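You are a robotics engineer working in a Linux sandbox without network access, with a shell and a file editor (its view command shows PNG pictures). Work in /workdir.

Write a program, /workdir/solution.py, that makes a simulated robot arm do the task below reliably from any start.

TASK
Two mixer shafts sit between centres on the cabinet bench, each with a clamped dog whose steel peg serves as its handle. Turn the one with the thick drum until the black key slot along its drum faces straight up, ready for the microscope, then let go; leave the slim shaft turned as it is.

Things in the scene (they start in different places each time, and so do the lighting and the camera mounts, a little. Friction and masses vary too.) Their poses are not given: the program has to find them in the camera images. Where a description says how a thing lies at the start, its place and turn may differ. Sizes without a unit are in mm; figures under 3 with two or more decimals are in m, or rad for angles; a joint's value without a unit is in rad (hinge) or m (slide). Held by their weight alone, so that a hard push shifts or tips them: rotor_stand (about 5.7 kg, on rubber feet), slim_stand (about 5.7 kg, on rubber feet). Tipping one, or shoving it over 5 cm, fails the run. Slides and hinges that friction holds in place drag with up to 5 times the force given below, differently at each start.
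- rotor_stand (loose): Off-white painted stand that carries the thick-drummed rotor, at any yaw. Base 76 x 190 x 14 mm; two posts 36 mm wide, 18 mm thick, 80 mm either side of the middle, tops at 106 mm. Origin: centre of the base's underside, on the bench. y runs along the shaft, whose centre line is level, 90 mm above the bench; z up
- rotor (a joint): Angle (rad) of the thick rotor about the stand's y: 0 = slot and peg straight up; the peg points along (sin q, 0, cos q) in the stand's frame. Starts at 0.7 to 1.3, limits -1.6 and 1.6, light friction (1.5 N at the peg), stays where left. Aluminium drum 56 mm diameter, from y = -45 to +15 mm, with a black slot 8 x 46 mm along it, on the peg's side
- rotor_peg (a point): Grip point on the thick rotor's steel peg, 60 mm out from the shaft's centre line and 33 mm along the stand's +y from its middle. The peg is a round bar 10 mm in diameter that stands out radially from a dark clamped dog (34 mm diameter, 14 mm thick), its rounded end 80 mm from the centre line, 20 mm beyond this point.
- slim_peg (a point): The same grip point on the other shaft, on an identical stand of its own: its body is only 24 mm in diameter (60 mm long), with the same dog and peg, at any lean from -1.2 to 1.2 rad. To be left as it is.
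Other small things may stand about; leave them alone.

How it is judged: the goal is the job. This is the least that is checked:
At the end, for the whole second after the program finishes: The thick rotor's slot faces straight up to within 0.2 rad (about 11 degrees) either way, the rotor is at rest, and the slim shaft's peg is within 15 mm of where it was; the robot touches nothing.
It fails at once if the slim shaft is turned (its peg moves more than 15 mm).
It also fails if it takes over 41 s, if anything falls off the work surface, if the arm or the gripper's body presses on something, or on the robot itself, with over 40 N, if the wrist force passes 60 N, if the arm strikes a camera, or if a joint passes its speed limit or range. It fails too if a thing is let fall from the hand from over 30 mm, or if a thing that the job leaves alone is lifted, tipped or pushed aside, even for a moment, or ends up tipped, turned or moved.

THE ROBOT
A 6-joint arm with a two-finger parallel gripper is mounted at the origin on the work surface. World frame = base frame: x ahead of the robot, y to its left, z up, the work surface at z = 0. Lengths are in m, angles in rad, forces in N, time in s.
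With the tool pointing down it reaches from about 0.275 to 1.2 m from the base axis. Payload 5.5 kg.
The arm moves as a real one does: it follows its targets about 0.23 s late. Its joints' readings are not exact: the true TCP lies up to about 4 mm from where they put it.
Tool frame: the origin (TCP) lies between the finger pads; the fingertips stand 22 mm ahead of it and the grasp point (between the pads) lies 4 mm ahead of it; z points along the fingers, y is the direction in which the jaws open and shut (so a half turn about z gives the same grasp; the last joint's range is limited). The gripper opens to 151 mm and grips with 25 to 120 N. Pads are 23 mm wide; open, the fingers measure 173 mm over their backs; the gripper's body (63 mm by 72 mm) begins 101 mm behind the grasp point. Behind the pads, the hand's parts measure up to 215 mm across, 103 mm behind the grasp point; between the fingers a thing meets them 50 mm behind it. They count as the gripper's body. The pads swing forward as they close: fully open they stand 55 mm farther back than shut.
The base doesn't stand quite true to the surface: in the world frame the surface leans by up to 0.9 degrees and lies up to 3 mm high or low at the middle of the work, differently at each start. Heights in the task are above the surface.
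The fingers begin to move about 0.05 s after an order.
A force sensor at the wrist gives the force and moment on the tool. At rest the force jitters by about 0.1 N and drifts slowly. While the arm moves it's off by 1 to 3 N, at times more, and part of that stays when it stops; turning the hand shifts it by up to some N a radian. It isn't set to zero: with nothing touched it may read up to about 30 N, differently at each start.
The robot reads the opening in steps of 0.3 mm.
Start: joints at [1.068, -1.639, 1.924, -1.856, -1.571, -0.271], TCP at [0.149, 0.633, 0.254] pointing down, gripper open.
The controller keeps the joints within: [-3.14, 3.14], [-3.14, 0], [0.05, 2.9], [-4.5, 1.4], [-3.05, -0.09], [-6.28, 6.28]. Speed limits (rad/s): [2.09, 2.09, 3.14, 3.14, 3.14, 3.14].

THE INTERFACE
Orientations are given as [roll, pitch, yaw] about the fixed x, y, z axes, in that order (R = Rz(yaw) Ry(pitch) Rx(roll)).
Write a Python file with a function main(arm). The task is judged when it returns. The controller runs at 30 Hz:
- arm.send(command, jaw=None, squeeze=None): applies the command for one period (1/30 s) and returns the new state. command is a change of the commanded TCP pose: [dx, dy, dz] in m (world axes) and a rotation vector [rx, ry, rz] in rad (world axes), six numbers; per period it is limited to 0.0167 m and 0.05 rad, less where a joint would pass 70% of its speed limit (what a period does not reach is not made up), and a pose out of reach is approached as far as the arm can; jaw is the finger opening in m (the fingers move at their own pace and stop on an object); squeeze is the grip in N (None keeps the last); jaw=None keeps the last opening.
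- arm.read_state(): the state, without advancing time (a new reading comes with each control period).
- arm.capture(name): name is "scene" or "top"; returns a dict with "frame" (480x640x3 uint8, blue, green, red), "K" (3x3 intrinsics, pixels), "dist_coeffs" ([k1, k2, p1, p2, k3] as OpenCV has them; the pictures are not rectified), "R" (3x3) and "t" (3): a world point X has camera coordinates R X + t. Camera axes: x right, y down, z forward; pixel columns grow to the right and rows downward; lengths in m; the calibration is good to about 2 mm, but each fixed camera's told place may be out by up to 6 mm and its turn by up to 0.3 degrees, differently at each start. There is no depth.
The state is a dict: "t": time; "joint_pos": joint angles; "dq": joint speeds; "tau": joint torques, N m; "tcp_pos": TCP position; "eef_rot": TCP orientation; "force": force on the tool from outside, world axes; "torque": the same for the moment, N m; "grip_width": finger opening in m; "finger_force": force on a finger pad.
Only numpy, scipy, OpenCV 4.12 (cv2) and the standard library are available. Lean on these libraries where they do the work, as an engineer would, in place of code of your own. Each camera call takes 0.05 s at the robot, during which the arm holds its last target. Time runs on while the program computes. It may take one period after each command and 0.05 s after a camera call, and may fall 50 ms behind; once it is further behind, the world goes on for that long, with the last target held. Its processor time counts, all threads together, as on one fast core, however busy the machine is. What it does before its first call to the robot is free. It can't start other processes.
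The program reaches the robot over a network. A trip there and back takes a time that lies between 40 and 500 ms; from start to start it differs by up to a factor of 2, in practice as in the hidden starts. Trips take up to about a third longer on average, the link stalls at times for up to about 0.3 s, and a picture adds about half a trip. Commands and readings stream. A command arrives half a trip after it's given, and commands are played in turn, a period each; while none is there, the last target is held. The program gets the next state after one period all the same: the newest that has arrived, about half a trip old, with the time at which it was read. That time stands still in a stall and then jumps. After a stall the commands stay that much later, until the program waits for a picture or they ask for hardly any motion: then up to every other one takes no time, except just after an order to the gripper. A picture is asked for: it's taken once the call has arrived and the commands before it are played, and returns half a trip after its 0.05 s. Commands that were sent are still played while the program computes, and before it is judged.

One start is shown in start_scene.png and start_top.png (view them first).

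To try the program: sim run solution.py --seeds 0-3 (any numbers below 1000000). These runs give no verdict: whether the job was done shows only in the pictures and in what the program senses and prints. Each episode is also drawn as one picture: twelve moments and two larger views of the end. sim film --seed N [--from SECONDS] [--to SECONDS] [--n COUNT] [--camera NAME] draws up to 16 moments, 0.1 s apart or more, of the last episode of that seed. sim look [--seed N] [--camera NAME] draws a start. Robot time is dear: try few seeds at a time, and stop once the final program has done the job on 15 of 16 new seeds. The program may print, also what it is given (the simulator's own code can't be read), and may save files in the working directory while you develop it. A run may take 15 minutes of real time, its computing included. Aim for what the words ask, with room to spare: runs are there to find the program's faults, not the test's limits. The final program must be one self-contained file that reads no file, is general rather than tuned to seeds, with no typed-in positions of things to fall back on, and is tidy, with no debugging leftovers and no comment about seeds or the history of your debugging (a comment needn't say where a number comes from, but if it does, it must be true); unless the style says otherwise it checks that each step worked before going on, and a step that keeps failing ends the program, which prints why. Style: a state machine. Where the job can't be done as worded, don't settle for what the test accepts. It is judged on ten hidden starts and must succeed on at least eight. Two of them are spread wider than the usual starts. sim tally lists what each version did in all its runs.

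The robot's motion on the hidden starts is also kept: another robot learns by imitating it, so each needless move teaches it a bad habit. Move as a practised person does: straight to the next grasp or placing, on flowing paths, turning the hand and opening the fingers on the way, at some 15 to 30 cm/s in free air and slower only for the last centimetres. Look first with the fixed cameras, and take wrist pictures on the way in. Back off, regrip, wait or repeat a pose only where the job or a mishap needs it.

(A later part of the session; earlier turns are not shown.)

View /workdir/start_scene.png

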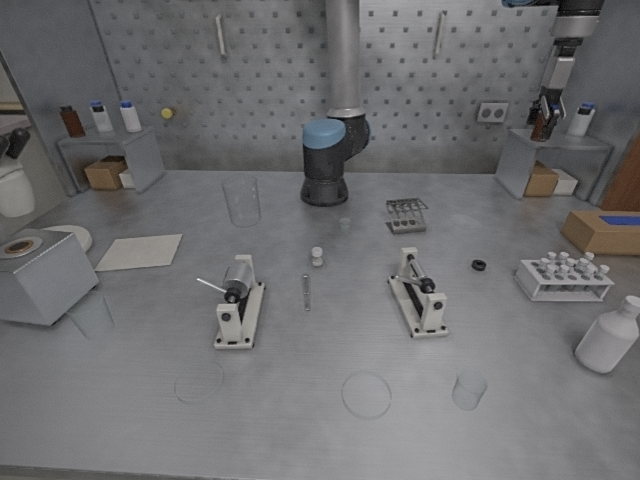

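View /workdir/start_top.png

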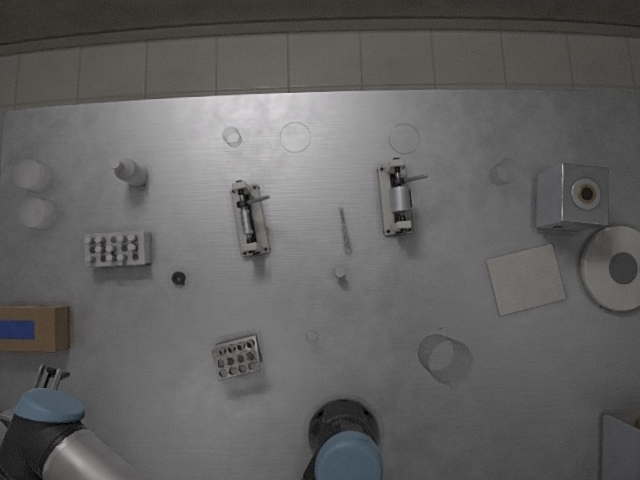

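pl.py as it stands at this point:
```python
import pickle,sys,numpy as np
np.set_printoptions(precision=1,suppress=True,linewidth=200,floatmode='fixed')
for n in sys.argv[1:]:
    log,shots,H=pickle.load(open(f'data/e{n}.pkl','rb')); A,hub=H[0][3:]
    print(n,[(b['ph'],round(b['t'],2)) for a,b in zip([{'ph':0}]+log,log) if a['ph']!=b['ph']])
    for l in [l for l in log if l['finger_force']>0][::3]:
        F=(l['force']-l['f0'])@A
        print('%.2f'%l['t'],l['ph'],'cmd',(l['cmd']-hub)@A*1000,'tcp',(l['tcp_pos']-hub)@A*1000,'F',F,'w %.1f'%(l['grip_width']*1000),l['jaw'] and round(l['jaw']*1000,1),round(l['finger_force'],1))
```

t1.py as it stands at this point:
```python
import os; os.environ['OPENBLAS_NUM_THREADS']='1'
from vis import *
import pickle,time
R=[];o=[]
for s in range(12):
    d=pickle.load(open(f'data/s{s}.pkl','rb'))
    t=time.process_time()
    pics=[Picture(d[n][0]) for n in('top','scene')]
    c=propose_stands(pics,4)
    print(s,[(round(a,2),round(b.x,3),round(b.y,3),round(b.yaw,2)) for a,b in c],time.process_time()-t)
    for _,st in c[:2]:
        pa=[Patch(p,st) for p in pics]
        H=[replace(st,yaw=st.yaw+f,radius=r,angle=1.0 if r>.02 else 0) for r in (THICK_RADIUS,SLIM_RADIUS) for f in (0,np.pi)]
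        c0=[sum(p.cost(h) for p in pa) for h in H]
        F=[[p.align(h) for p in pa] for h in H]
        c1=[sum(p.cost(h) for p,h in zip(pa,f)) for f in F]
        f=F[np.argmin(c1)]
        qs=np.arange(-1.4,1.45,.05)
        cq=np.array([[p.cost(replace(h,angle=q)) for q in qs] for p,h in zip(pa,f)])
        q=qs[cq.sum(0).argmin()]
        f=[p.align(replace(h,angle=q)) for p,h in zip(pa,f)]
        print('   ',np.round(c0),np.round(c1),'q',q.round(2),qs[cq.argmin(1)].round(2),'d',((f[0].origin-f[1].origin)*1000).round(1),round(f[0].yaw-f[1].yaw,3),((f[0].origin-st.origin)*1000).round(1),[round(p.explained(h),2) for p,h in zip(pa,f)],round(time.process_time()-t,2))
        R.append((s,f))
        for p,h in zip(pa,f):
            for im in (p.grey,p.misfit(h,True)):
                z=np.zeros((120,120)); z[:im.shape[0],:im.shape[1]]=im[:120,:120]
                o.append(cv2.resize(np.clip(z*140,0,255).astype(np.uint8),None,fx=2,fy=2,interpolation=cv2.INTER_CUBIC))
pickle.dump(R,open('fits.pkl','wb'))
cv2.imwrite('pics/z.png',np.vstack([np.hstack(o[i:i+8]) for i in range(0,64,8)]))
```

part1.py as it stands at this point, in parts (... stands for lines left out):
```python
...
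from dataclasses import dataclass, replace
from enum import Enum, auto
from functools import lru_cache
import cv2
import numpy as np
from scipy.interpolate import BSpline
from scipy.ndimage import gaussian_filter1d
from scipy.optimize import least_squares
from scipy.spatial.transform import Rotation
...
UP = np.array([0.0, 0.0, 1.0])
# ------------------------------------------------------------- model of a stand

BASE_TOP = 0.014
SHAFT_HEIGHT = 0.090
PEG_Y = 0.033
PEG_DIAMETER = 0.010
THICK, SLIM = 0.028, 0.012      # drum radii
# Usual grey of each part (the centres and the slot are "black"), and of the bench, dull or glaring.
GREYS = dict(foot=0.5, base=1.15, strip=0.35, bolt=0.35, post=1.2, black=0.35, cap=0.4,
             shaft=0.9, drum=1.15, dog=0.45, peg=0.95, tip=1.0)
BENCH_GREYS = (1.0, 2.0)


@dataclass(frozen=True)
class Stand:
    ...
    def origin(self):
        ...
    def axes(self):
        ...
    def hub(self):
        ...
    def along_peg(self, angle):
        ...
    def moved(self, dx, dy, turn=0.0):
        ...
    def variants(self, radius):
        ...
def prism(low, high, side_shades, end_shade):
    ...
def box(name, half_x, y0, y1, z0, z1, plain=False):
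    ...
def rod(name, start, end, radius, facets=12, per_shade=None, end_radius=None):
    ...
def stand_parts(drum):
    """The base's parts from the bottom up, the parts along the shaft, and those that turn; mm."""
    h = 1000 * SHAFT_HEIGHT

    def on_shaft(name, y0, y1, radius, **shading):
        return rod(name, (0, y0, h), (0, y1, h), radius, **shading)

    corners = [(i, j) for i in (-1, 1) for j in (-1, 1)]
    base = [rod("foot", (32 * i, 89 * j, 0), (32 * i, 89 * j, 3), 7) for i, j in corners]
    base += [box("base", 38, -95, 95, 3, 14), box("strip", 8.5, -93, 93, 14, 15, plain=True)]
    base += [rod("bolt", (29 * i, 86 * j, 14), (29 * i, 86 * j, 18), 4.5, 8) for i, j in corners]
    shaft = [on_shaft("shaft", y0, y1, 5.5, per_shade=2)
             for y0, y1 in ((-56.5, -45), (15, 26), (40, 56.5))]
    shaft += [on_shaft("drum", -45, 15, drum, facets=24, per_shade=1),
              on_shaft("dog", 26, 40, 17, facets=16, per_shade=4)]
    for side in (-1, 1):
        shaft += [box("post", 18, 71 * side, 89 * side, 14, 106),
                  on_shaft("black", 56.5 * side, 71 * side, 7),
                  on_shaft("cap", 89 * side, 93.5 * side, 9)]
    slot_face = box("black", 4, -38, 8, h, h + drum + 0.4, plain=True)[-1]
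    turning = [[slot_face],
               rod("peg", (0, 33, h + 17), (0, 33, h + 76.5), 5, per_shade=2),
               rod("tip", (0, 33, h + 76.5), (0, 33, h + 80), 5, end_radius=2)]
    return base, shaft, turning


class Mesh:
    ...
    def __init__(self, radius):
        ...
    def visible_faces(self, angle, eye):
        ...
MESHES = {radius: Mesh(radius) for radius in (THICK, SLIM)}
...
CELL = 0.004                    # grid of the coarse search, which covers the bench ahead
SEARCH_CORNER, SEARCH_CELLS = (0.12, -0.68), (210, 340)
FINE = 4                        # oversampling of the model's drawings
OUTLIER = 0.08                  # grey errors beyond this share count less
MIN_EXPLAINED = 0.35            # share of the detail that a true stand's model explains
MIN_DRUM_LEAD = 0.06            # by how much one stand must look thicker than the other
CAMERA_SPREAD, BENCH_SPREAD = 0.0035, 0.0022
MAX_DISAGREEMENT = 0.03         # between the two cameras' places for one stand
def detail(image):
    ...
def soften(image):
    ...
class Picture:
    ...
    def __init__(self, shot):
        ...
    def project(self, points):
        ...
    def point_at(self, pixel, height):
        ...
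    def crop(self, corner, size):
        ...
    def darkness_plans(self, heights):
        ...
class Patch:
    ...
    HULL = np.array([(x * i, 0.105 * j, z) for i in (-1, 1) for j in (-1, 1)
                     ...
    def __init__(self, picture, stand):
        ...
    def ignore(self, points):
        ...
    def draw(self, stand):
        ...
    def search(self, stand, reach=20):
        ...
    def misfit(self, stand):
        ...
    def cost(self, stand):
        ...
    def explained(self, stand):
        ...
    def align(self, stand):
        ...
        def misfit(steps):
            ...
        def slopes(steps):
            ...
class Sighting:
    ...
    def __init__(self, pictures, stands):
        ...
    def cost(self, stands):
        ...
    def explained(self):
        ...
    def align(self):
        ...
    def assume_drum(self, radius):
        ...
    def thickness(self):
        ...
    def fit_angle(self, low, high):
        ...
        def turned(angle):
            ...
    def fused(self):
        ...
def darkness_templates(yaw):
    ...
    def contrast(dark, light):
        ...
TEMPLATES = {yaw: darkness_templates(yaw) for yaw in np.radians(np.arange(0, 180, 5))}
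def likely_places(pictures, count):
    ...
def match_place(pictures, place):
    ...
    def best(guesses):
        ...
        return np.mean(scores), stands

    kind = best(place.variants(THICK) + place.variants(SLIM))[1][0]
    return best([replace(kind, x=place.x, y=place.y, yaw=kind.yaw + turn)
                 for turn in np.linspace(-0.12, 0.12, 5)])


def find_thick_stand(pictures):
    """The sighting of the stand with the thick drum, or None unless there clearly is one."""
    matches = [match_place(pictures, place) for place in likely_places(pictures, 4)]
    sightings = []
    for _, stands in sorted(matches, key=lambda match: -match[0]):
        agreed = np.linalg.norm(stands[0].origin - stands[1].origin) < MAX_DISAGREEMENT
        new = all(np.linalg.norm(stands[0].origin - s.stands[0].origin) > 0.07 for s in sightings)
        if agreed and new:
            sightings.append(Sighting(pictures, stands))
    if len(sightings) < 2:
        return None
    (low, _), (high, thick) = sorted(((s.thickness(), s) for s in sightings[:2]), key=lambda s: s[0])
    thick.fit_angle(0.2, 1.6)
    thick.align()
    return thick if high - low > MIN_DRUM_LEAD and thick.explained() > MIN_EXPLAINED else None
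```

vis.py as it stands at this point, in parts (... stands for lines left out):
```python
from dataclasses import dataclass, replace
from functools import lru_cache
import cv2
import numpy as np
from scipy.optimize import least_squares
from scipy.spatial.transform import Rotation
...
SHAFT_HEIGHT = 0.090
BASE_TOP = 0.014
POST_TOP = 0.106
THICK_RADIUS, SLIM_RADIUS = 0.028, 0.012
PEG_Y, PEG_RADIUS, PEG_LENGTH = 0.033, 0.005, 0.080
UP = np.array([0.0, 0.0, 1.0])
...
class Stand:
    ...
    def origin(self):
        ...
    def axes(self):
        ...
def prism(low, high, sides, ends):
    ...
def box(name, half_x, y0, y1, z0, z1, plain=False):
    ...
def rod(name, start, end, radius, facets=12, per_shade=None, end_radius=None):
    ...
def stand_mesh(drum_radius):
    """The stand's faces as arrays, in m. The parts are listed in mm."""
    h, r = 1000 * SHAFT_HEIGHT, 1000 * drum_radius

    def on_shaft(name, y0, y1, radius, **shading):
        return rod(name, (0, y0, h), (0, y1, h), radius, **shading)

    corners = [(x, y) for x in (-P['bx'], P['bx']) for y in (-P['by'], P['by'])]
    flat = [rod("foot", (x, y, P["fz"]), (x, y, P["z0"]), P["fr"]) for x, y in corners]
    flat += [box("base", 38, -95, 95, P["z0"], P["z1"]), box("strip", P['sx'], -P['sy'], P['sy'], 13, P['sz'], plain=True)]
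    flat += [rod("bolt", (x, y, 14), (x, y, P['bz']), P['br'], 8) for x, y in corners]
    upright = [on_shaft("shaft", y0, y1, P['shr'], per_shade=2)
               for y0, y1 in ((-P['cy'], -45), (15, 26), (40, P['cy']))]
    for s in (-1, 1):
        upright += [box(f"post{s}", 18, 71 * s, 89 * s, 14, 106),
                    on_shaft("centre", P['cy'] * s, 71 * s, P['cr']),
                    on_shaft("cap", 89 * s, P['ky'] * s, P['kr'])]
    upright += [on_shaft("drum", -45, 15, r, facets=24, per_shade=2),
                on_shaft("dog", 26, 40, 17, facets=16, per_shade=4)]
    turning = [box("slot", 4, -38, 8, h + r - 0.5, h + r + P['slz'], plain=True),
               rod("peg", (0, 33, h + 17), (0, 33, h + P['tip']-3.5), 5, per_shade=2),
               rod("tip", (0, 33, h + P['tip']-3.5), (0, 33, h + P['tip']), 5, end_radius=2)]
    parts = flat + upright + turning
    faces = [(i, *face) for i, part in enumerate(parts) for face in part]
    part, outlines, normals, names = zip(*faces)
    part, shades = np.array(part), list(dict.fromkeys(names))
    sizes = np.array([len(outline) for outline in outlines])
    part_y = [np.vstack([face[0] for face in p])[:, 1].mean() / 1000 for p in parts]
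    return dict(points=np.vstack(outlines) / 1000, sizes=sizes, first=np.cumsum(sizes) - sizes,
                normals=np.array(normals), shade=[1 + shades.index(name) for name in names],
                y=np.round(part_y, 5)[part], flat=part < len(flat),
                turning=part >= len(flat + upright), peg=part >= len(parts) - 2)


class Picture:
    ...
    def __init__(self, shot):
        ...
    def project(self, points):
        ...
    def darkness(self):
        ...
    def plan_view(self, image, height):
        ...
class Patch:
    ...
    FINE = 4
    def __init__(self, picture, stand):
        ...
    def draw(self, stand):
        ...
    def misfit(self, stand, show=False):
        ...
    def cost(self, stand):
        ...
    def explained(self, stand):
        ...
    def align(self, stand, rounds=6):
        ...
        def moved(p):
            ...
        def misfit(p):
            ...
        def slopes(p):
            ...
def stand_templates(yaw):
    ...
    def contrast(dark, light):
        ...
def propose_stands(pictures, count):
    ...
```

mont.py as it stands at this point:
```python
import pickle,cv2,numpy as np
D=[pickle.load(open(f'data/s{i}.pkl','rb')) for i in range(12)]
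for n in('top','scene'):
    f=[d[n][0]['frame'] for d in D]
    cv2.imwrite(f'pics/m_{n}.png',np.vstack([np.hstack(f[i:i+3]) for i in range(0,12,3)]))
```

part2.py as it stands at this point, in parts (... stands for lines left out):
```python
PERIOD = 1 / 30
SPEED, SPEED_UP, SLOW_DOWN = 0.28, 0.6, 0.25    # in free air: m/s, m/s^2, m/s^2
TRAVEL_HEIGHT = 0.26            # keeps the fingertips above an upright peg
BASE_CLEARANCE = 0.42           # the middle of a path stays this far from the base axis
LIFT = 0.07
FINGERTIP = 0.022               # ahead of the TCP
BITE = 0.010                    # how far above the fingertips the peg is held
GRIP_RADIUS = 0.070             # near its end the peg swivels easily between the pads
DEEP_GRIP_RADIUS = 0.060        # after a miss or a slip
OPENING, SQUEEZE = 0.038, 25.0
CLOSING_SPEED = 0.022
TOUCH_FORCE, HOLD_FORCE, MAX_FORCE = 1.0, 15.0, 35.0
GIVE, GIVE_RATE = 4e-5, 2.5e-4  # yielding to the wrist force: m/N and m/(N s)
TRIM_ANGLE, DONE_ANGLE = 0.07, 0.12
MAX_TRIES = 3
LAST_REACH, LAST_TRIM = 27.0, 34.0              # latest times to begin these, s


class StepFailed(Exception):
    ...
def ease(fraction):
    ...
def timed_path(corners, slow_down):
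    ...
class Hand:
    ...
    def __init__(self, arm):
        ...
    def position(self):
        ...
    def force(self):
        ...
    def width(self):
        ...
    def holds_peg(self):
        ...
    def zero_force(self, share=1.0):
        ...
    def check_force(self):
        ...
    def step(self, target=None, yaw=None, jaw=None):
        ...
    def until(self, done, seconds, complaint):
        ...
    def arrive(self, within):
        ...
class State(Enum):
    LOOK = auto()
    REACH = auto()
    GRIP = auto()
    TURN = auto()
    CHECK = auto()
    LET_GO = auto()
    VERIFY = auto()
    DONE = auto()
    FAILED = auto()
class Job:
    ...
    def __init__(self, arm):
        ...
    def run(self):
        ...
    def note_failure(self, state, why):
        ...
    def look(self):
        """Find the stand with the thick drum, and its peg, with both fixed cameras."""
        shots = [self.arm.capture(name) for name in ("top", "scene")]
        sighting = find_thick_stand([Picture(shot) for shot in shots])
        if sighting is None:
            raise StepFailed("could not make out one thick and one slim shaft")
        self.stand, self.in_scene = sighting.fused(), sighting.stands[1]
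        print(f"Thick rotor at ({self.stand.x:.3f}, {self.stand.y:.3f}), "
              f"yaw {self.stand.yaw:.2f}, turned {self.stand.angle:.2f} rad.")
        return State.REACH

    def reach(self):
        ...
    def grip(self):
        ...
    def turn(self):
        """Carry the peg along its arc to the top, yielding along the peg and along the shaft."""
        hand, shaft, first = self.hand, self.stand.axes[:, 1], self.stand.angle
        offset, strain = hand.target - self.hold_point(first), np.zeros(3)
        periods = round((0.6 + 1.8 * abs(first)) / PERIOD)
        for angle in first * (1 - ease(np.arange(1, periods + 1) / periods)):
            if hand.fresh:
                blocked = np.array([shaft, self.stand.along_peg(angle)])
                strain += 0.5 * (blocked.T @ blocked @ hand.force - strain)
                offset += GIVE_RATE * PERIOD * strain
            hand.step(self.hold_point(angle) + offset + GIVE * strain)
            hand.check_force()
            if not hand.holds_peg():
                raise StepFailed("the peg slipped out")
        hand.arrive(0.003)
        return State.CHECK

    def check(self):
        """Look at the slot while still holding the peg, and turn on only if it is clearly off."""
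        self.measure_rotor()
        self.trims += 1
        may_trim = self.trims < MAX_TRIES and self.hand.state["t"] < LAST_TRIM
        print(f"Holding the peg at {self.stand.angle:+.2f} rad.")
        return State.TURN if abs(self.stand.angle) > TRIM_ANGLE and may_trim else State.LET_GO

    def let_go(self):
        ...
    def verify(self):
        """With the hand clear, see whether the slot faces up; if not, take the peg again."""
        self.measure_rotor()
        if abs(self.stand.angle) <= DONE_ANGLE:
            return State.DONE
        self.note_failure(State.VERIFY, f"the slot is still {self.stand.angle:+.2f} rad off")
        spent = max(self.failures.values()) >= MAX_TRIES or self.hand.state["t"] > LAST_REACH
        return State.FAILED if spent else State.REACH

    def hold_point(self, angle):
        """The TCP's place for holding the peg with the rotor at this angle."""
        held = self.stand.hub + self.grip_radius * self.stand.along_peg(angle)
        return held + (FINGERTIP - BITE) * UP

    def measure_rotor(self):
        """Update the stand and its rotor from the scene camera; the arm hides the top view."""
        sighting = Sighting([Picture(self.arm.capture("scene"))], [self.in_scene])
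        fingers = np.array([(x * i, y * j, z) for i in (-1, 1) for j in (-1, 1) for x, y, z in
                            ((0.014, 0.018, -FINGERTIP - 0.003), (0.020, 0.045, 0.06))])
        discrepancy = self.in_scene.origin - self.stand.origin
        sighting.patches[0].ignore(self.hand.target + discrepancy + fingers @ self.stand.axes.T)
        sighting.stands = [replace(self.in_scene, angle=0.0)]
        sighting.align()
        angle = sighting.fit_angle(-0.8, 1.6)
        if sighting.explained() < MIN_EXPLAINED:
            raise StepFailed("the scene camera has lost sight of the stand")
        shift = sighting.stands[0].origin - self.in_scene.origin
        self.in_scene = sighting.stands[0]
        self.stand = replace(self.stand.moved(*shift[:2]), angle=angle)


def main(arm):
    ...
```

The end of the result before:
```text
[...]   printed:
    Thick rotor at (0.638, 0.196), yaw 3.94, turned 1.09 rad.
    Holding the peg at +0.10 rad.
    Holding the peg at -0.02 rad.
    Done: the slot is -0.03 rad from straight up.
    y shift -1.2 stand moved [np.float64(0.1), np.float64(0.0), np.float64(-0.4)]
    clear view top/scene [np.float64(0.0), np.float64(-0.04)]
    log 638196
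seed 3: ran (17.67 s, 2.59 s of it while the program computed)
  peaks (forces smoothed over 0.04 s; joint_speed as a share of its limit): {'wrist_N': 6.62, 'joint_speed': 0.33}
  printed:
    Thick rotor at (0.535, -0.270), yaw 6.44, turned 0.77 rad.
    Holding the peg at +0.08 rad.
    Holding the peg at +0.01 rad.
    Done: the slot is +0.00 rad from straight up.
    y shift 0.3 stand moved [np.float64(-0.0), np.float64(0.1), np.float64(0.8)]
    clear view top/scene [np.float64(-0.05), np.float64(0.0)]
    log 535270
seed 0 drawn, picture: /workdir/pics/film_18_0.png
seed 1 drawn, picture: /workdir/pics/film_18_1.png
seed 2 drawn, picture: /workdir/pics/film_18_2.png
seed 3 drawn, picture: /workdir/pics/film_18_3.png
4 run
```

```bash
cd /workdir; python3 pl.py 511085 609103; cat > ov.py <<'E'
from part1 import *
import pickle,sys
O=[]
for n in sys.argv[1:]:
    log,shots,H=pickle.load(open(f'data/e{n}.pkl','rb'))
    st=Stand(**H[0][1])
    for ph,nm,c in [shots[0],shots[2],shots[-2],shots[-1]]:
        p=Picture(c); u=p.project(st.origin+.11*UP).round().astype(int)
        im=cv2.resize(np.clip(p.crop(u-40,np.array([80,80]))*130,0,255).astype(np.uint8),None,fx=6,fy=6,interpolation=cv2.INTER_CUBIC);O.append(im)
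cv2.imwrite('pics/z.png',np.vstack([np.hstack(O[i:i+4]) for i in range(0,len(O),4)]))
E
python3 ov.py 511085 609103 638196 535270
```

View /workdir/pics/z.png

```text
511085 [('reach', 1.45), ('grip', 5.17), ('turn', 6.78), ('let_go', 11.32)]
6.50 grip cmd [63.9  0.0 40.6] tcp [63.9  0.0 40.6] F [0.8 2.7 0.7] w 11.8 8.9 1.2
6.60 grip cmd [63.9  0.5 40.6] tcp [63.9  0.5 40.7] F [2.0 8.3 1.8] w 9.9 0.0 4.0
6.69 grip cmd [63.9  0.9 40.6] tcp [63.8  0.3 40.7] F [-0.3  0.6  0.8] w 11.5 0.0 0.6
6.78 turn cmd [64.0  1.1 40.7] tcp [63.9  0.8 40.8] F [3.4 6.1 3.0] w 7.0 None 26.5
6.90 turn cmd [63.9  1.3 41.2] tcp [63.9  0.9 40.8] F [3.5 3.5 3.9] w 7.0 None 26.5
7.00 turn cmd [63.5  1.3 42.3] tcp [63.9  1.0 40.8] F [2.2 1.3 2.1] w 7.0 None 26.3
7.10 turn cmd [62.7  1.2 43.9] tcp [64.0  1.0 40.9] F [-1.0  0.2 -2.9] w 7.0 None 25.7
7.19 turn cmd [61.5  1.2 45.7] tcp [63.8  1.1 41.4] F [-1.6 -0.3 -3.3] w 7.0 None 25.6
7.29 turn cmd [60.1  1.2 48.0] tcp [63.6  1.1 42.3] F [-0.6 -0.2 -4.8] w 7.0 None 25.5
7.40 turn cmd [58.4  1.2 50.6] tcp [63.0  1.1 43.6] F [ 1.3  0.3 -4.8] w 7.0 None 25.3
7.49 turn cmd [56.4  1.2 53.4] tcp [62.3  1.1 45.1] F [ 3.7  0.8 -4.8] w 7.0 None 25.2
7.58 turn cmd [54.2  1.2 56.4] tcp [61.3  1.1 46.9] F [ 5.7  1.0 -4.5] w 7.0 None 25.2
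7.69 turn cmd [51.7  1.3 59.6] tcp [59.8  1.1 49.4] F [ 9.8  1.0 -1.6] w 7.0 None 25.3
7.80 turn cmd [48.9  1.3 62.8] tcp [57.8  1.1 52.4] F [11.8  1.1  0.4] w 7.0 None 25.5
7.90 turn cmd [45.9  1.4 66.0] tcp [55.7  1.2 55.3] F [14.0  1.1  2.4] w 7.0 None 25.5
8.00 turn cmd [42.6  1.4 69.0] tcp [53.2  1.2 58.4] F [15.9  2.2  3.5] w 7.0 None 25.7
8.10 turn cmd [39.0  1.4 71.8] tcp [50.4  1.3 61.6] F [14.9  1.3  5.2] w 7.0 None 25.8
8.18 turn cmd [35.2  1.5 74.4] tcp [47.8  1.3 64.3] F [14.8  1.0  5.6] w 7.0 None 25.8
8.29 turn cmd [31.4  1.5 76.8] tcp [44.2  1.4 67.7] F [14.0  1.4  6.7] w 7.0 None 26.0
8.40 turn cmd [27.5  1.6 78.8] tcp [40.2  1.5 70.9] F [13.8  1.5  8.7] w 7.0 None 26.1
8.49 turn cmd [23.7  1.6 80.6] tcp [36.7  1.5 73.4] F [13.2  0.9  9.5] w 7.0 None 26.2
8.52 turn cmd [19.9  1.6 82.0] tcp [35.8  1.5 74.1] F [13.5  0.4  9.4] w 7.0 None 26.3
8.70 turn cmd [16.2  1.6 83.1] tcp [28.7  1.6 78.3] F [11.5  1.5  9.8] w 7.0 None 26.3
8.78 turn cmd [12.9  1.6 84.0] tcp [26.4  1.6 79.4] F [9.3 1.3 9.4] w 7.0 None 26.4
8.90 turn cmd [ 9.8  1.7 84.7] tcp [22.4  1.7 81.2] F [10.3  1.8 11.3] w 7.0 None 26.7
8.97 turn cmd [ 7.2  1.7 85.4] tcp [19.7  1.7 82.2] F [10.2  1.7 13.1] w 7.0 None 26.8
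9.09 turn cmd [ 5.0  1.8 85.9] tcp [15.7  1.8 83.5] F [10.9  1.9 13.6] w 7.0 None 27.0
9.19 turn cmd [ 3.2  1.8 86.3] tcp [12.5  1.8 84.4] F [ 8.7  1.9 12.4] w 7.0 None 27.0
9.30 turn cmd [ 2.1  1.8 86.5] tcp [ 9.4  1.8 85.2] F [ 7.9  1.3 10.7] w 7.0 None 26.8
9.40 turn cmd [ 1.5  1.8 86.8] tcp [ 6.9  1.9 85.8] F [7.1 0.7 9.7] w 7.0 None 26.7
9.45 turn cmd [ 1.5  1.8 86.8] tcp [ 5.8  1.9 86.0] F [6.3 0.6 8.7] w 7.0 None 26.6
9.95 turn cmd [ 1.5  1.9 87.0] tcp [ 1.9  1.9 86.7] F [5.2 1.4 3.8] w 7.0 None 26.1
10.06 turn cmd [ 0.8  1.9 87.2] tcp [ 1.9  1.9 86.7] F [5.2 1.3 3.7] w 7.0 None 26.1
10.16 turn cmd [-0.4  2.0 87.5] tcp [ 1.9  1.9 86.7] F [5.1 1.3 2.2] w 7.0 None 25.9
10.26 turn cmd [-2.1  2.0 87.8] tcp [ 1.7  1.9 86.8] F [5.3 1.3 0.7] w 7.0 None 25.8
10.36 turn cmd [-4.0  2.0 87.9] tcp [ 1.0  1.9 86.9] F [ 4.5  1.6 -0.6] w 7.0 None 25.6
10.46 turn cmd [-6.0  2.1 88.0] tcp [-0.1  1.9 87.1] F [ 4.4  0.8 -1.4] w 7.0 None 25.5
10.55 turn cmd [-7.8  2.1 88.1] tcp [-1.4  1.9 87.2] F [ 4.4  0.8 -0.8] w 7.0 None 25.6
10.66 turn cmd [-9.2  2.1 88.1] tcp [-3.3  2.0 87.4] F [ 4.1  1.2 -0.5] w 7.0 None 25.6
10.74 turn cmd [-10.1   2.1  88.1] tcp [-4.8  2.0 87.5] F [ 4.3  1.0 -0.4] w 7.0 None 25.6
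10.86 turn cmd [-10.3   2.1  88.1] tcp [-6.8  2.0 87.6] F [ 4.9  0.7 -0.5] w 7.0 None 25.6
11.32 let_go cmd [-10.3   2.1  88.1] tcp [-9.6  2.0 87.6] F [ 4.9  0.4 -1.2] w 7.0 38.0 25.4
11.43 let_go cmd [-10.3   2.1  88.1] tcp [-9.6  2.1 87.6] F [ 2.5  0.2 -6.6] w 7.7 None 19.4
609103 [('reach', 1.47), ('grip', 5.84), ('turn', 7.67), ('let_go', 10.01)]
7.01 grip cmd [41.8  0.0 68.1] tcp [41.8  0.0 68.1] F [0.5 2.8 0.9] w 14.4 11.6 1.5
7.11 grip cmd [41.8  1.1 68.1] tcp [41.8  0.5 68.3] F [1.7 8.6 1.7] w 12.1 13.7 4.5
7.21 grip cmd [41.8  2.2 68.1] tcp [41.8  0.3 68.2] F [0.5 2.3 1.1] w 14.0 13.7 1.1
7.31 grip cmd [41.8  2.2 68.1] tcp [41.7  0.8 68.3] F [-0.1  0.1  0.3] w 13.4 13.4 0.0
7.71 turn cmd [41.9  2.3 68.5] tcp [41.7  2.4 68.4] F [2.7 1.4 5.5] w 7.3 None 25.8
7.81 turn cmd [41.2  2.3 69.2] tcp [41.7  2.4 68.4] F [2.0 1.1 4.5] w 7.3 None 25.6
7.91 turn cmd [39.9  2.4 70.2] tcp [41.7  2.4 68.5] F [0.4 1.3 0.6] w 7.3 None 25.1
8.01 turn cmd [37.9  2.4 71.3] tcp [41.7  2.3 68.6] F [ 0.5  1.5 -3.8] w 7.3 None 24.9
8.10 turn cmd [35.5  2.5 72.5] tcp [41.4  2.3 68.8] F [ 2.8  2.0 -5.8] w 7.3 None 25.0
8.21 turn cmd [32.7  2.5 74.1] tcp [40.2  2.3 69.6] F [ 7.3  1.0 -2.9] w 7.3 None 25.5
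8.31 turn cmd [29.7  2.5 75.8] tcp [38.6  2.3 70.7] F [13.9  0.8  3.2] w 7.3 None 26.1
8.40 turn cmd [26.5  2.5 77.7] tcp [36.6  2.3 71.9] F [13.3  0.3  5.1] w 7.3 None 26.4
8.51 turn cmd [23.1  2.5 79.2] tcp [33.7  2.4 73.6] F [12.9  0.1  4.2] w 7.3 None 26.4
8.61 turn cmd [19.5  2.5 80.4] tcp [30.6  2.3 75.3] F [12.2 -0.9  2.5] w 7.3 None 26.2
8.70 turn cmd [15.9  2.5 81.4] tcp [27.6  2.3 76.8] F [11.2 -0.2  2.1] w 7.3 None 26.2
8.80 turn cmd [12.4  2.5 82.2] tcp [24.1  2.3 78.3] F [10.7 -0.2  3.2] w 7.3 None 26.3
8.90 turn cmd [ 9.2  2.5 82.9] tcp [20.6  2.3 79.6] F [12.3 -0.2  4.9] w 7.3 None 26.6
9.01 turn cmd [ 6.4  2.4 83.3] tcp [16.7  2.3 80.9] F [11.1 -0.8  5.2] w 7.3 None 26.7
9.11 turn cmd [ 4.0  2.4 83.7] tcp [13.2  2.3 81.8] F [10.4 -0.6  6.4] w 7.3 None 26.8
9.20 turn cmd [ 2.1  2.4 84.0] tcp [10.3  2.3 82.4] F [ 9.9 -1.5  7.5] w 7.3 None 27.0
9.31 turn cmd [ 0.9  2.3 84.2] tcp [ 7.3  2.3 83.0] F [10.1 -1.5  6.8] w 7.3 None 27.0
9.41 turn cmd [ 0.5  2.3 84.3] tcp [ 5.0  2.3 83.4] F [ 9.7 -1.1  5.4] w 7.3 None 27.0
9.50 turn cmd [ 0.5  2.3 84.3] tcp [ 3.4  2.3 83.6] F [ 9.3 -0.4  5.2] w 7.3 None 26.9
10.06 let_go cmd [ 0.5  2.3 84.3] tcp [ 1.4  2.3 83.9] F [ 9.0 -0.1  3.8] w 7.3 None 26.7
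```

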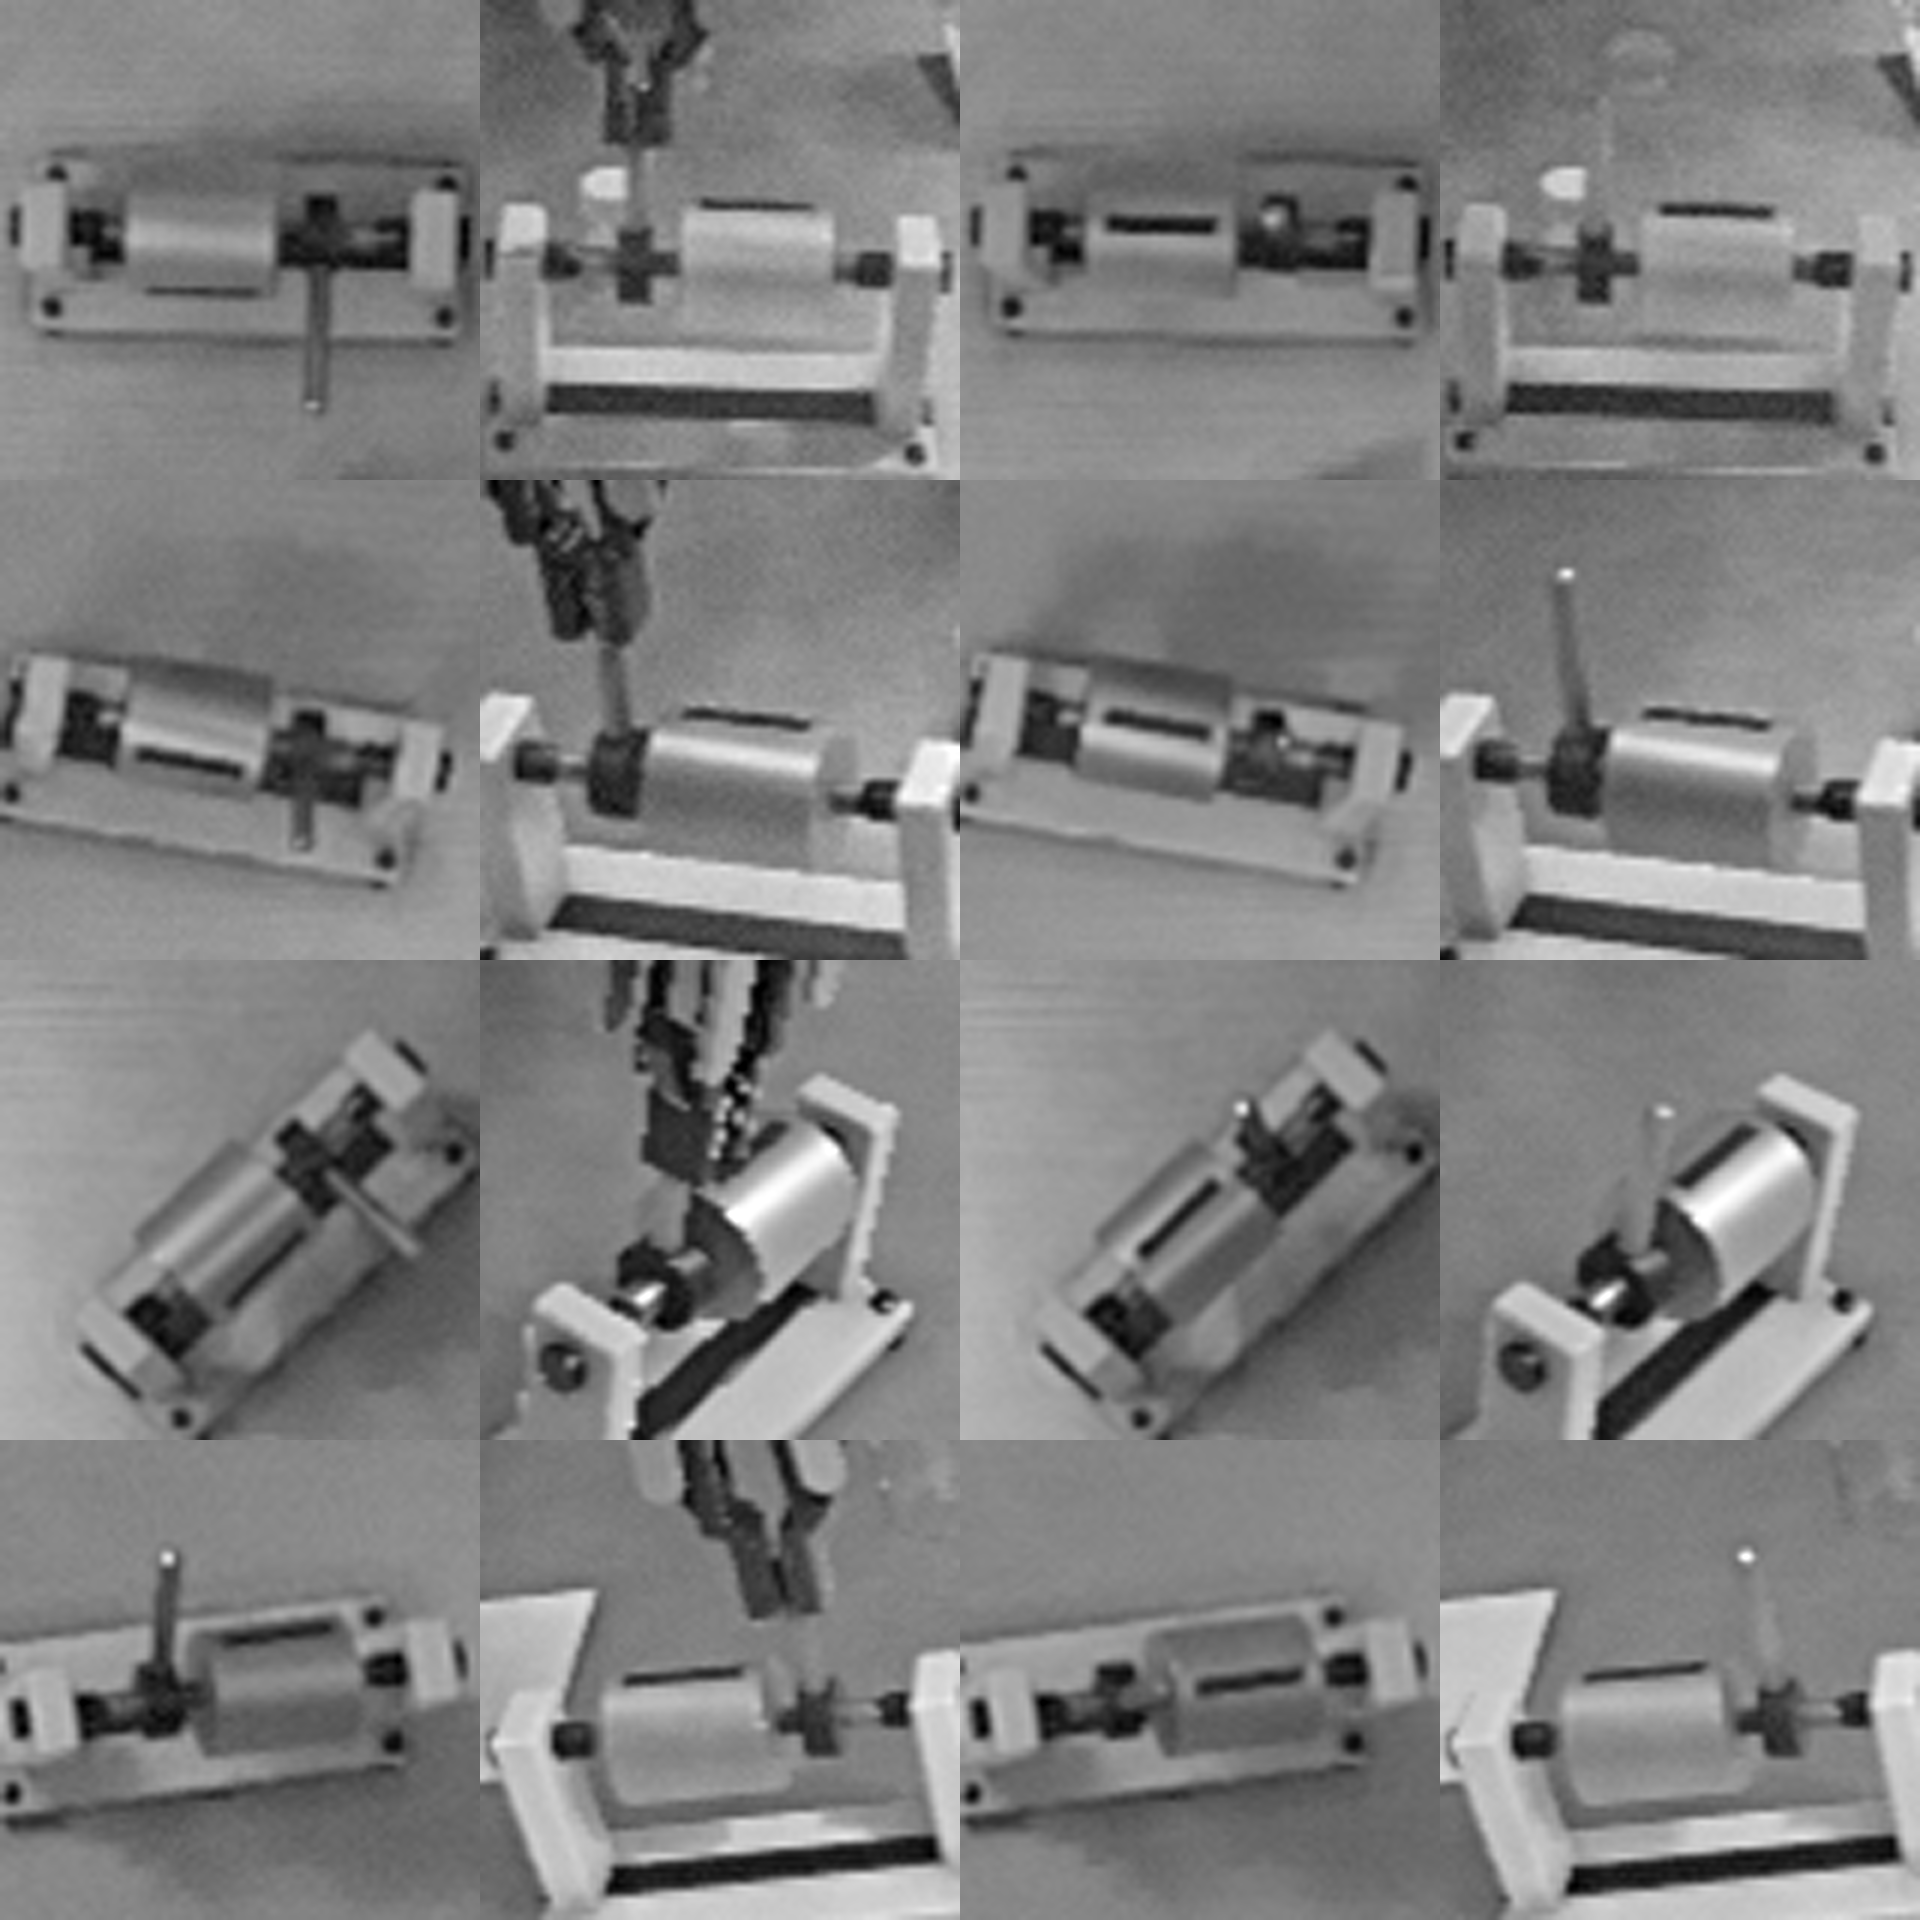

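```bash
cd /workdir; cat > t5.py <<'E'
import os; os.environ['OPENBLAS_NUM_THREADS']='1'
import pickle,sys,numpy as np
from multiprocessing import Pool
np.set_printoptions(precision=2,suppress=True,linewidth=200,floatmode='fixed',sign=' ')
src=open('part1.py').read()
own=[('box("black"','box("slot"'),('peg=0.95','slot=0.35, peg=0.95')]
tip=[('5, end_radius=2)','5, per_shade=3, end_radius=2)')]
f2=[('facets=24, per_shade=1','facets=24, per_shade=2')]
hh=lambda h:[('h + drum + 0.4','h + drum + %g'%h)]
V=dict(base=[],own=own,own_tip=own+tip,own_tip_f2=own+tip+f2,tied_tip_f2=tip+f2,h0=own+tip+hh(-0.3),h1=own+tip+hh(1),w3=own+tip+[('box("slot", 4','box("slot", 3.3')])
def run(k):
    s=src
    for a,b in V[k]: assert a in s; s=s.replace(a,b)
    exec(s,globals())
    o=[];c=0
    for i in range(12):
        d=pickle.load(open(f'data/s{i}.pkl','rb')); pics=[Picture(d[n][0]) for n in('top','scene')]
        g=find_thick_stand(pics); c+=g.cost(g.stands)
        o.append([g.stands[0].angle]+[Sighting([p],[h]).fit_angle(.2,1.6) for p,h in zip(pics,g.stands)])
    for n in (511085,609103,638196,535270):
        log,shots,H=pickle.load(open(f'data/e{n}.pkl','rb')); s=replace(Stand(**H[0][1]),z=0.,angle=0.)
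        pics=[Picture(x[2]) for x in shots[-2:]]
        g=Sighting(pics,[Patch(p,s).search(s,8)[1] for p in pics]); g.align(); g.fit_angle(-.6,1.5); g.align(); c+=g.cost(g.stands)
        o.append([g.stands[0].angle]+[Sighting([p],[h]).fit_angle(-.8,1.6) for p,h in zip(pics,g.stands)])
    o=np.array(o)
    return '%s cost %.0f med|d| %.3f\n%s'%(k,c,np.median(abs(o[:,1]-o[:,2])),o.T)
for r in Pool(4).map(run,V): print(r)
E
python3 t5.py
```

```text
base cost 4271 med|d| 0.030
[[ 1.15  0.64  1.09  0.77  1.02  1.32  0.79  1.02  1.00  0.97  1.28  1.08  0.00  0.04 -0.02 -0.04]
 [ 1.17  0.65  1.09  0.75  1.01  1.33  0.80  0.96  0.99  0.96  1.21  1.08 -0.01  0.06  0.00 -0.05]
 [ 1.34  0.77  1.09  0.78  1.02  1.32  0.79  1.01  1.00  0.97  1.29  1.08  0.03  0.03 -0.03  0.00]]
own cost 4267 med|d| 0.030
[[ 1.16  0.65  1.09  0.77  1.02  1.32  0.79  1.02  1.00  0.97  1.28  1.07  0.00  0.04 -0.02 -0.04]
 [ 1.16  0.66  1.09  0.75  1.01  1.19  0.79  0.97  1.00  0.96  1.21  1.06 -0.01  0.06 -0.01 -0.05]
 [ 1.35  0.77  1.09  0.78  1.02  1.32  0.79  1.01  1.00  0.97  1.29  1.08  0.03  0.03 -0.03  0.00]]
own_tip cost 4246 med|d| 0.040
[[ 1.17  0.65  1.09  0.77  1.02  1.32  0.79  1.02  1.00  0.97  1.28  1.06  0.00  0.04 -0.02 -0.04]
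 [ 1.16  0.66  1.09  0.75  1.01  1.25  0.79  0.96  0.96  0.93  1.22  1.03 -0.01  0.06 -0.02 -0.05]
 [ 1.33  0.76  1.09  0.78  1.02  1.32  0.79  1.01  1.00  0.97  1.29  1.07  0.03  0.03 -0.03  0.00]]
own_tip_f2 cost 4565 med|d| 0.045
[[ 1.21  0.66  1.09  0.76  0.95  1.32  0.77  1.02  1.01  0.97  1.28  1.03  0.00  0.03 -0.03 -0.04]
 [ 1.19  0.66  1.09  0.73  0.93  1.23  0.78  0.97  0.54  0.95  1.23  1.01 -0.01  0.05 -0.02 -0.06]
 [ 1.27  0.66  1.09  0.78  1.02  1.32  0.76  1.01  1.01  0.97  1.29  1.07  0.02  0.01 -0.04  0.03]]
tied_tip_f2 cost 4583 med|d| 0.040
[[ 1.17  0.63  1.09  0.76  0.98  1.32  0.77  1.02  1.01  0.97  1.28  1.04  0.00  0.03 -0.03 -0.04]
 [ 1.19  0.64  1.08  0.73  0.95  1.54  0.78  1.02  1.04  0.95  1.23  1.03 -0.01  0.05 -0.02 -0.05]
 [ 1.32  0.73  1.09  0.77  1.02  1.32  0.76  1.01  1.01  0.97  1.29  1.07  0.02  0.01 -0.04  0.03]]
h0 cost 4239 med|d| 0.020
[[ 1.22  0.66  1.09  0.76  1.02  1.32  0.79  1.02  1.00  0.99  1.28  1.08  0.00  0.04 -0.02 -0.05]
 [ 1.21  0.67  1.12  0.76  1.04  1.31  0.81  1.01  1.02  0.98  1.23  1.09 -0.01  0.06 -0.02 -0.05]
 [ 1.33  0.66  1.09  0.77  1.02  1.32  0.79  1.01  1.00  0.98  1.29  1.07  0.06  0.06 -0.02 -0.03]]
h1 cost 4263 med|d| 0.040
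[[ 1.13  0.64  1.09  0.77  1.01  1.32  0.78  1.02  1.00  0.96  1.28  1.05  0.00  0.03 -0.03 -0.05]
 [ 1.12  0.65  1.06  0.74  1.00  1.32  0.77  0.96  0.94  0.92  1.21  1.02 -0.01  0.05 -0.01 -0.06]
 [ 1.33  0.67  1.09  0.78  1.02  1.32  0.79  1.01  1.00  0.96  1.29  1.07  0.01  0.00 -0.04  0.03]]
w3 cost 4229 med|d| 0.040
[[ 1.16  0.64  1.09  0.77  1.01  1.32  0.78  1.02  1.00  0.97  1.28  1.06  0.00  0.04 -0.02 -0.04]
 [ 1.16  0.65  1.09  0.74  1.01  1.56  0.78  0.96  0.98  0.92  1.22  1.02 -0.01  0.05 -0.02 -0.05]
 [ 1.32  0.76  1.09  0.77  1.02  1.32  0.78  1.01  1.00  0.96  1.29  1.07  0.03  0.03 -0.04  0.01]]
```

```bash
cd /workdir; python3 - <<'E'
def R(a,b):
    global s
    assert a in s,a
    s=s.replace(a,b)
s=open('part1.py').read()
R('box("black", 4, -38, 8, h, h + drum + 0.4','box("slot", 3.7, -38, 8, h, h + drum - 0.3')
R('peg=0.95','slot=0.6, peg=0.95');R('black=0.35','centre=0.35');R('on_shaft("black"','on_shaft("centre"')
R(' (the centres and the slot are "black")','')
R('5, end_radius=2)','5, per_shade=3, end_radius=2)')
a=s.index("    if len(sightings) < 2:")
s=s[:a]+'''    if not sightings:
        return None
    thickness = [sighting.thickness() for sighting in sightings[:2]]
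    lead = np.ptp(thickness) if len(thickness) == 2 else thickness[0]
    thick = sightings[np.argmax(thickness)]
    thick.fit_angle(0.2, 1.6)
    thick.align()
    return thick if lead > MIN_DRUM_LEAD and thick.explained() > MIN_EXPLAINED else None
'''
R("def find_thick_stand(pictures):","def find_thick_stand(pictures, places):")
R("likely_places(pictures, 4)","likely_places(pictures, places)")
open('part1.py','w').write(s)
s=open('part2.py').read()
R("        sighting = find_thick_stand([Picture(shot) for shot in shots])","        places = 4 * (1 + self.failures[State.LOOK])\n        sighting = find_thick_stand([Picture(shot) for shot in shots], places)")
R("could not make out one thick and one slim shaft","no stand with a clearly thick drum is in sight")
R('''        offset, strain = hand.target - self.hold_point(first), np.zeros(3)
''','''        radius = self.grip_radius + SWIVEL
        centre, strain = hand.target - radius * self.stand.along_peg(first), np.zeros(3)
''')
R('''                blocked = np.array([shaft, self.stand.along_peg(angle)])
''','''                x, _, z = (hand.position - centre) @ self.stand.axes
                blocked = np.array([shaft, self.stand.along_peg(np.arctan2(x, z))])
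''')
R("offset += GIVE_RATE","centre += GIVE_RATE")
R("self.hold_point(angle) + offset + GIVE","centre + radius * self.stand.along_peg(angle) + GIVE")
R("OPENING, SQUEEZE","SWIVEL = 0.006                  # the peg swivels about a point this far beyond the held one\nOPENING, SQUEEZE")
R("4e-5, 2.5e-4  #","5e-5, 3e-4    #")
R('''        self.measure_rotor()
        self.trims''','''        self.measure_rotor(-0.4, 0.6)
        self.trims''')
R("self.measure_rotor()","self.measure_rotor(-0.8, 1.6)")
R("def measure_rotor(self)","def measure_rotor(self, low, high)");R("sighting.fit_angle(-0.8, 1.6)","sighting.fit_angle(low, high)")
open('part2.py','w').write(s)
E
cat part1.py part2.py logw.py > dev.py
cat >> dev.py <<'E'
def PERTURB(j):
    e={581:(9,8,4),479:(-9,-8,-5),458:(0,0,0),480:(9,-4,5)}
    e=np.array(e[min(e,key=lambda k:abs(k-j.stand.x*1000))]); print('injected error',e)
    d=j.stand.axes@e/1000; j.stand=replace(j.stand.moved(*d[:2]),z=j.stand.z+d[2])
E
sim run dev.py --seeds 4-7
```

```text
seed 4: ran (16.22 s, 2.57 s of it while the program computed)
  peaks (forces smoothed over 0.04 s; joint_speed as a share of its limit): {'wrist_N': 9.36, 'joint_speed': 0.25}
  printed:
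    Thick rotor at (0.581, 0.269), yaw 3.61, turned 1.02 rad.
    injected error [9 8 4]
    Holding the peg at +0.03 rad.
    Done: the slot is +0.01 rad from straight up.
    y shift -3.5 stand moved [np.float64(-0.0), np.float64(0.0), np.float64(0.1)]
    clear view top/scene [np.float64(0.0), np.float64(0.01)]
    log 581269
seed 5: ran (17.07 s, 2.27 s of it while the program computed)
  peaks (forces smoothed over 0.04 s; joint_speed as a share of its limit): {'wrist_N': 14.24, 'joint_speed': 0.34}
  printed:
    Thick rotor at (0.479, -0.097), yaw 5.18, turned 1.32 rad.
    injected error [-9 -8 -5]
    Holding the peg at -0.03 rad.
    Done: the slot is -0.05 rad from straight up.
    y shift 7.7 stand moved [np.float64(-0.2), np.float64(0.1), np.float64(0.2)]
    clear view top/scene [np.float64(-0.02), np.float64(-0.04)]
    log 479097
seed 6: ran (16.15 s, 2.29 s of it while the program computed)
  peaks (forces smoothed over 0.04 s; joint_speed as a share of its limit): {'wrist_N': 8.0, 'joint_speed': 0.43}
  printed:
    Thick rotor at (0.458, 0.117), yaw 5.72, turned 0.79 rad.
    injected error [0 0 0]
    Holding the peg at -0.13 rad.
    Holding the peg at -0.01 rad.
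    Done: the slot is +0.00 rad from straight up.
    y shift -0.1 stand moved [np.float64(0.0), np.float64(0.1), np.float64(-0.3)]
    clear view top/scene [np.float64(0.07), np.float64(0.02)]
    log 458117
seed 7: ran (18.16 s, 2.28 s of it while the program computed)
  peaks (forces smoothed over 0.04 s; joint_speed as a share of its limit): {'wrist_N': 10.66, 'joint_speed': 0.35}
  printed:
    Thick rotor at (0.480, -0.242), yaw 4.66, turned 1.02 rad.
    injected error [ 9 -4  5]
    Holding the peg at -0.01 rad.
    Done: the slot is -0.03 rad from straight up.
    y shift 2.7 stand moved [np.float64(-0.6), np.float64(0.2), np.float64(-1.4)]
    clear view top/scene [np.float64(-0.01), np.float64(-0.03)]
    log 480242
seed 4 drawn, picture: /workdir/pics/film_22_4.png
seed 5 drawn, picture: /workdir/pics/film_22_5.png
seed 6 drawn, picture: /workdir/pics/film_22_6.png
seed 7 drawn, picture: /workdir/pics/film_22_7.png
4 run
```

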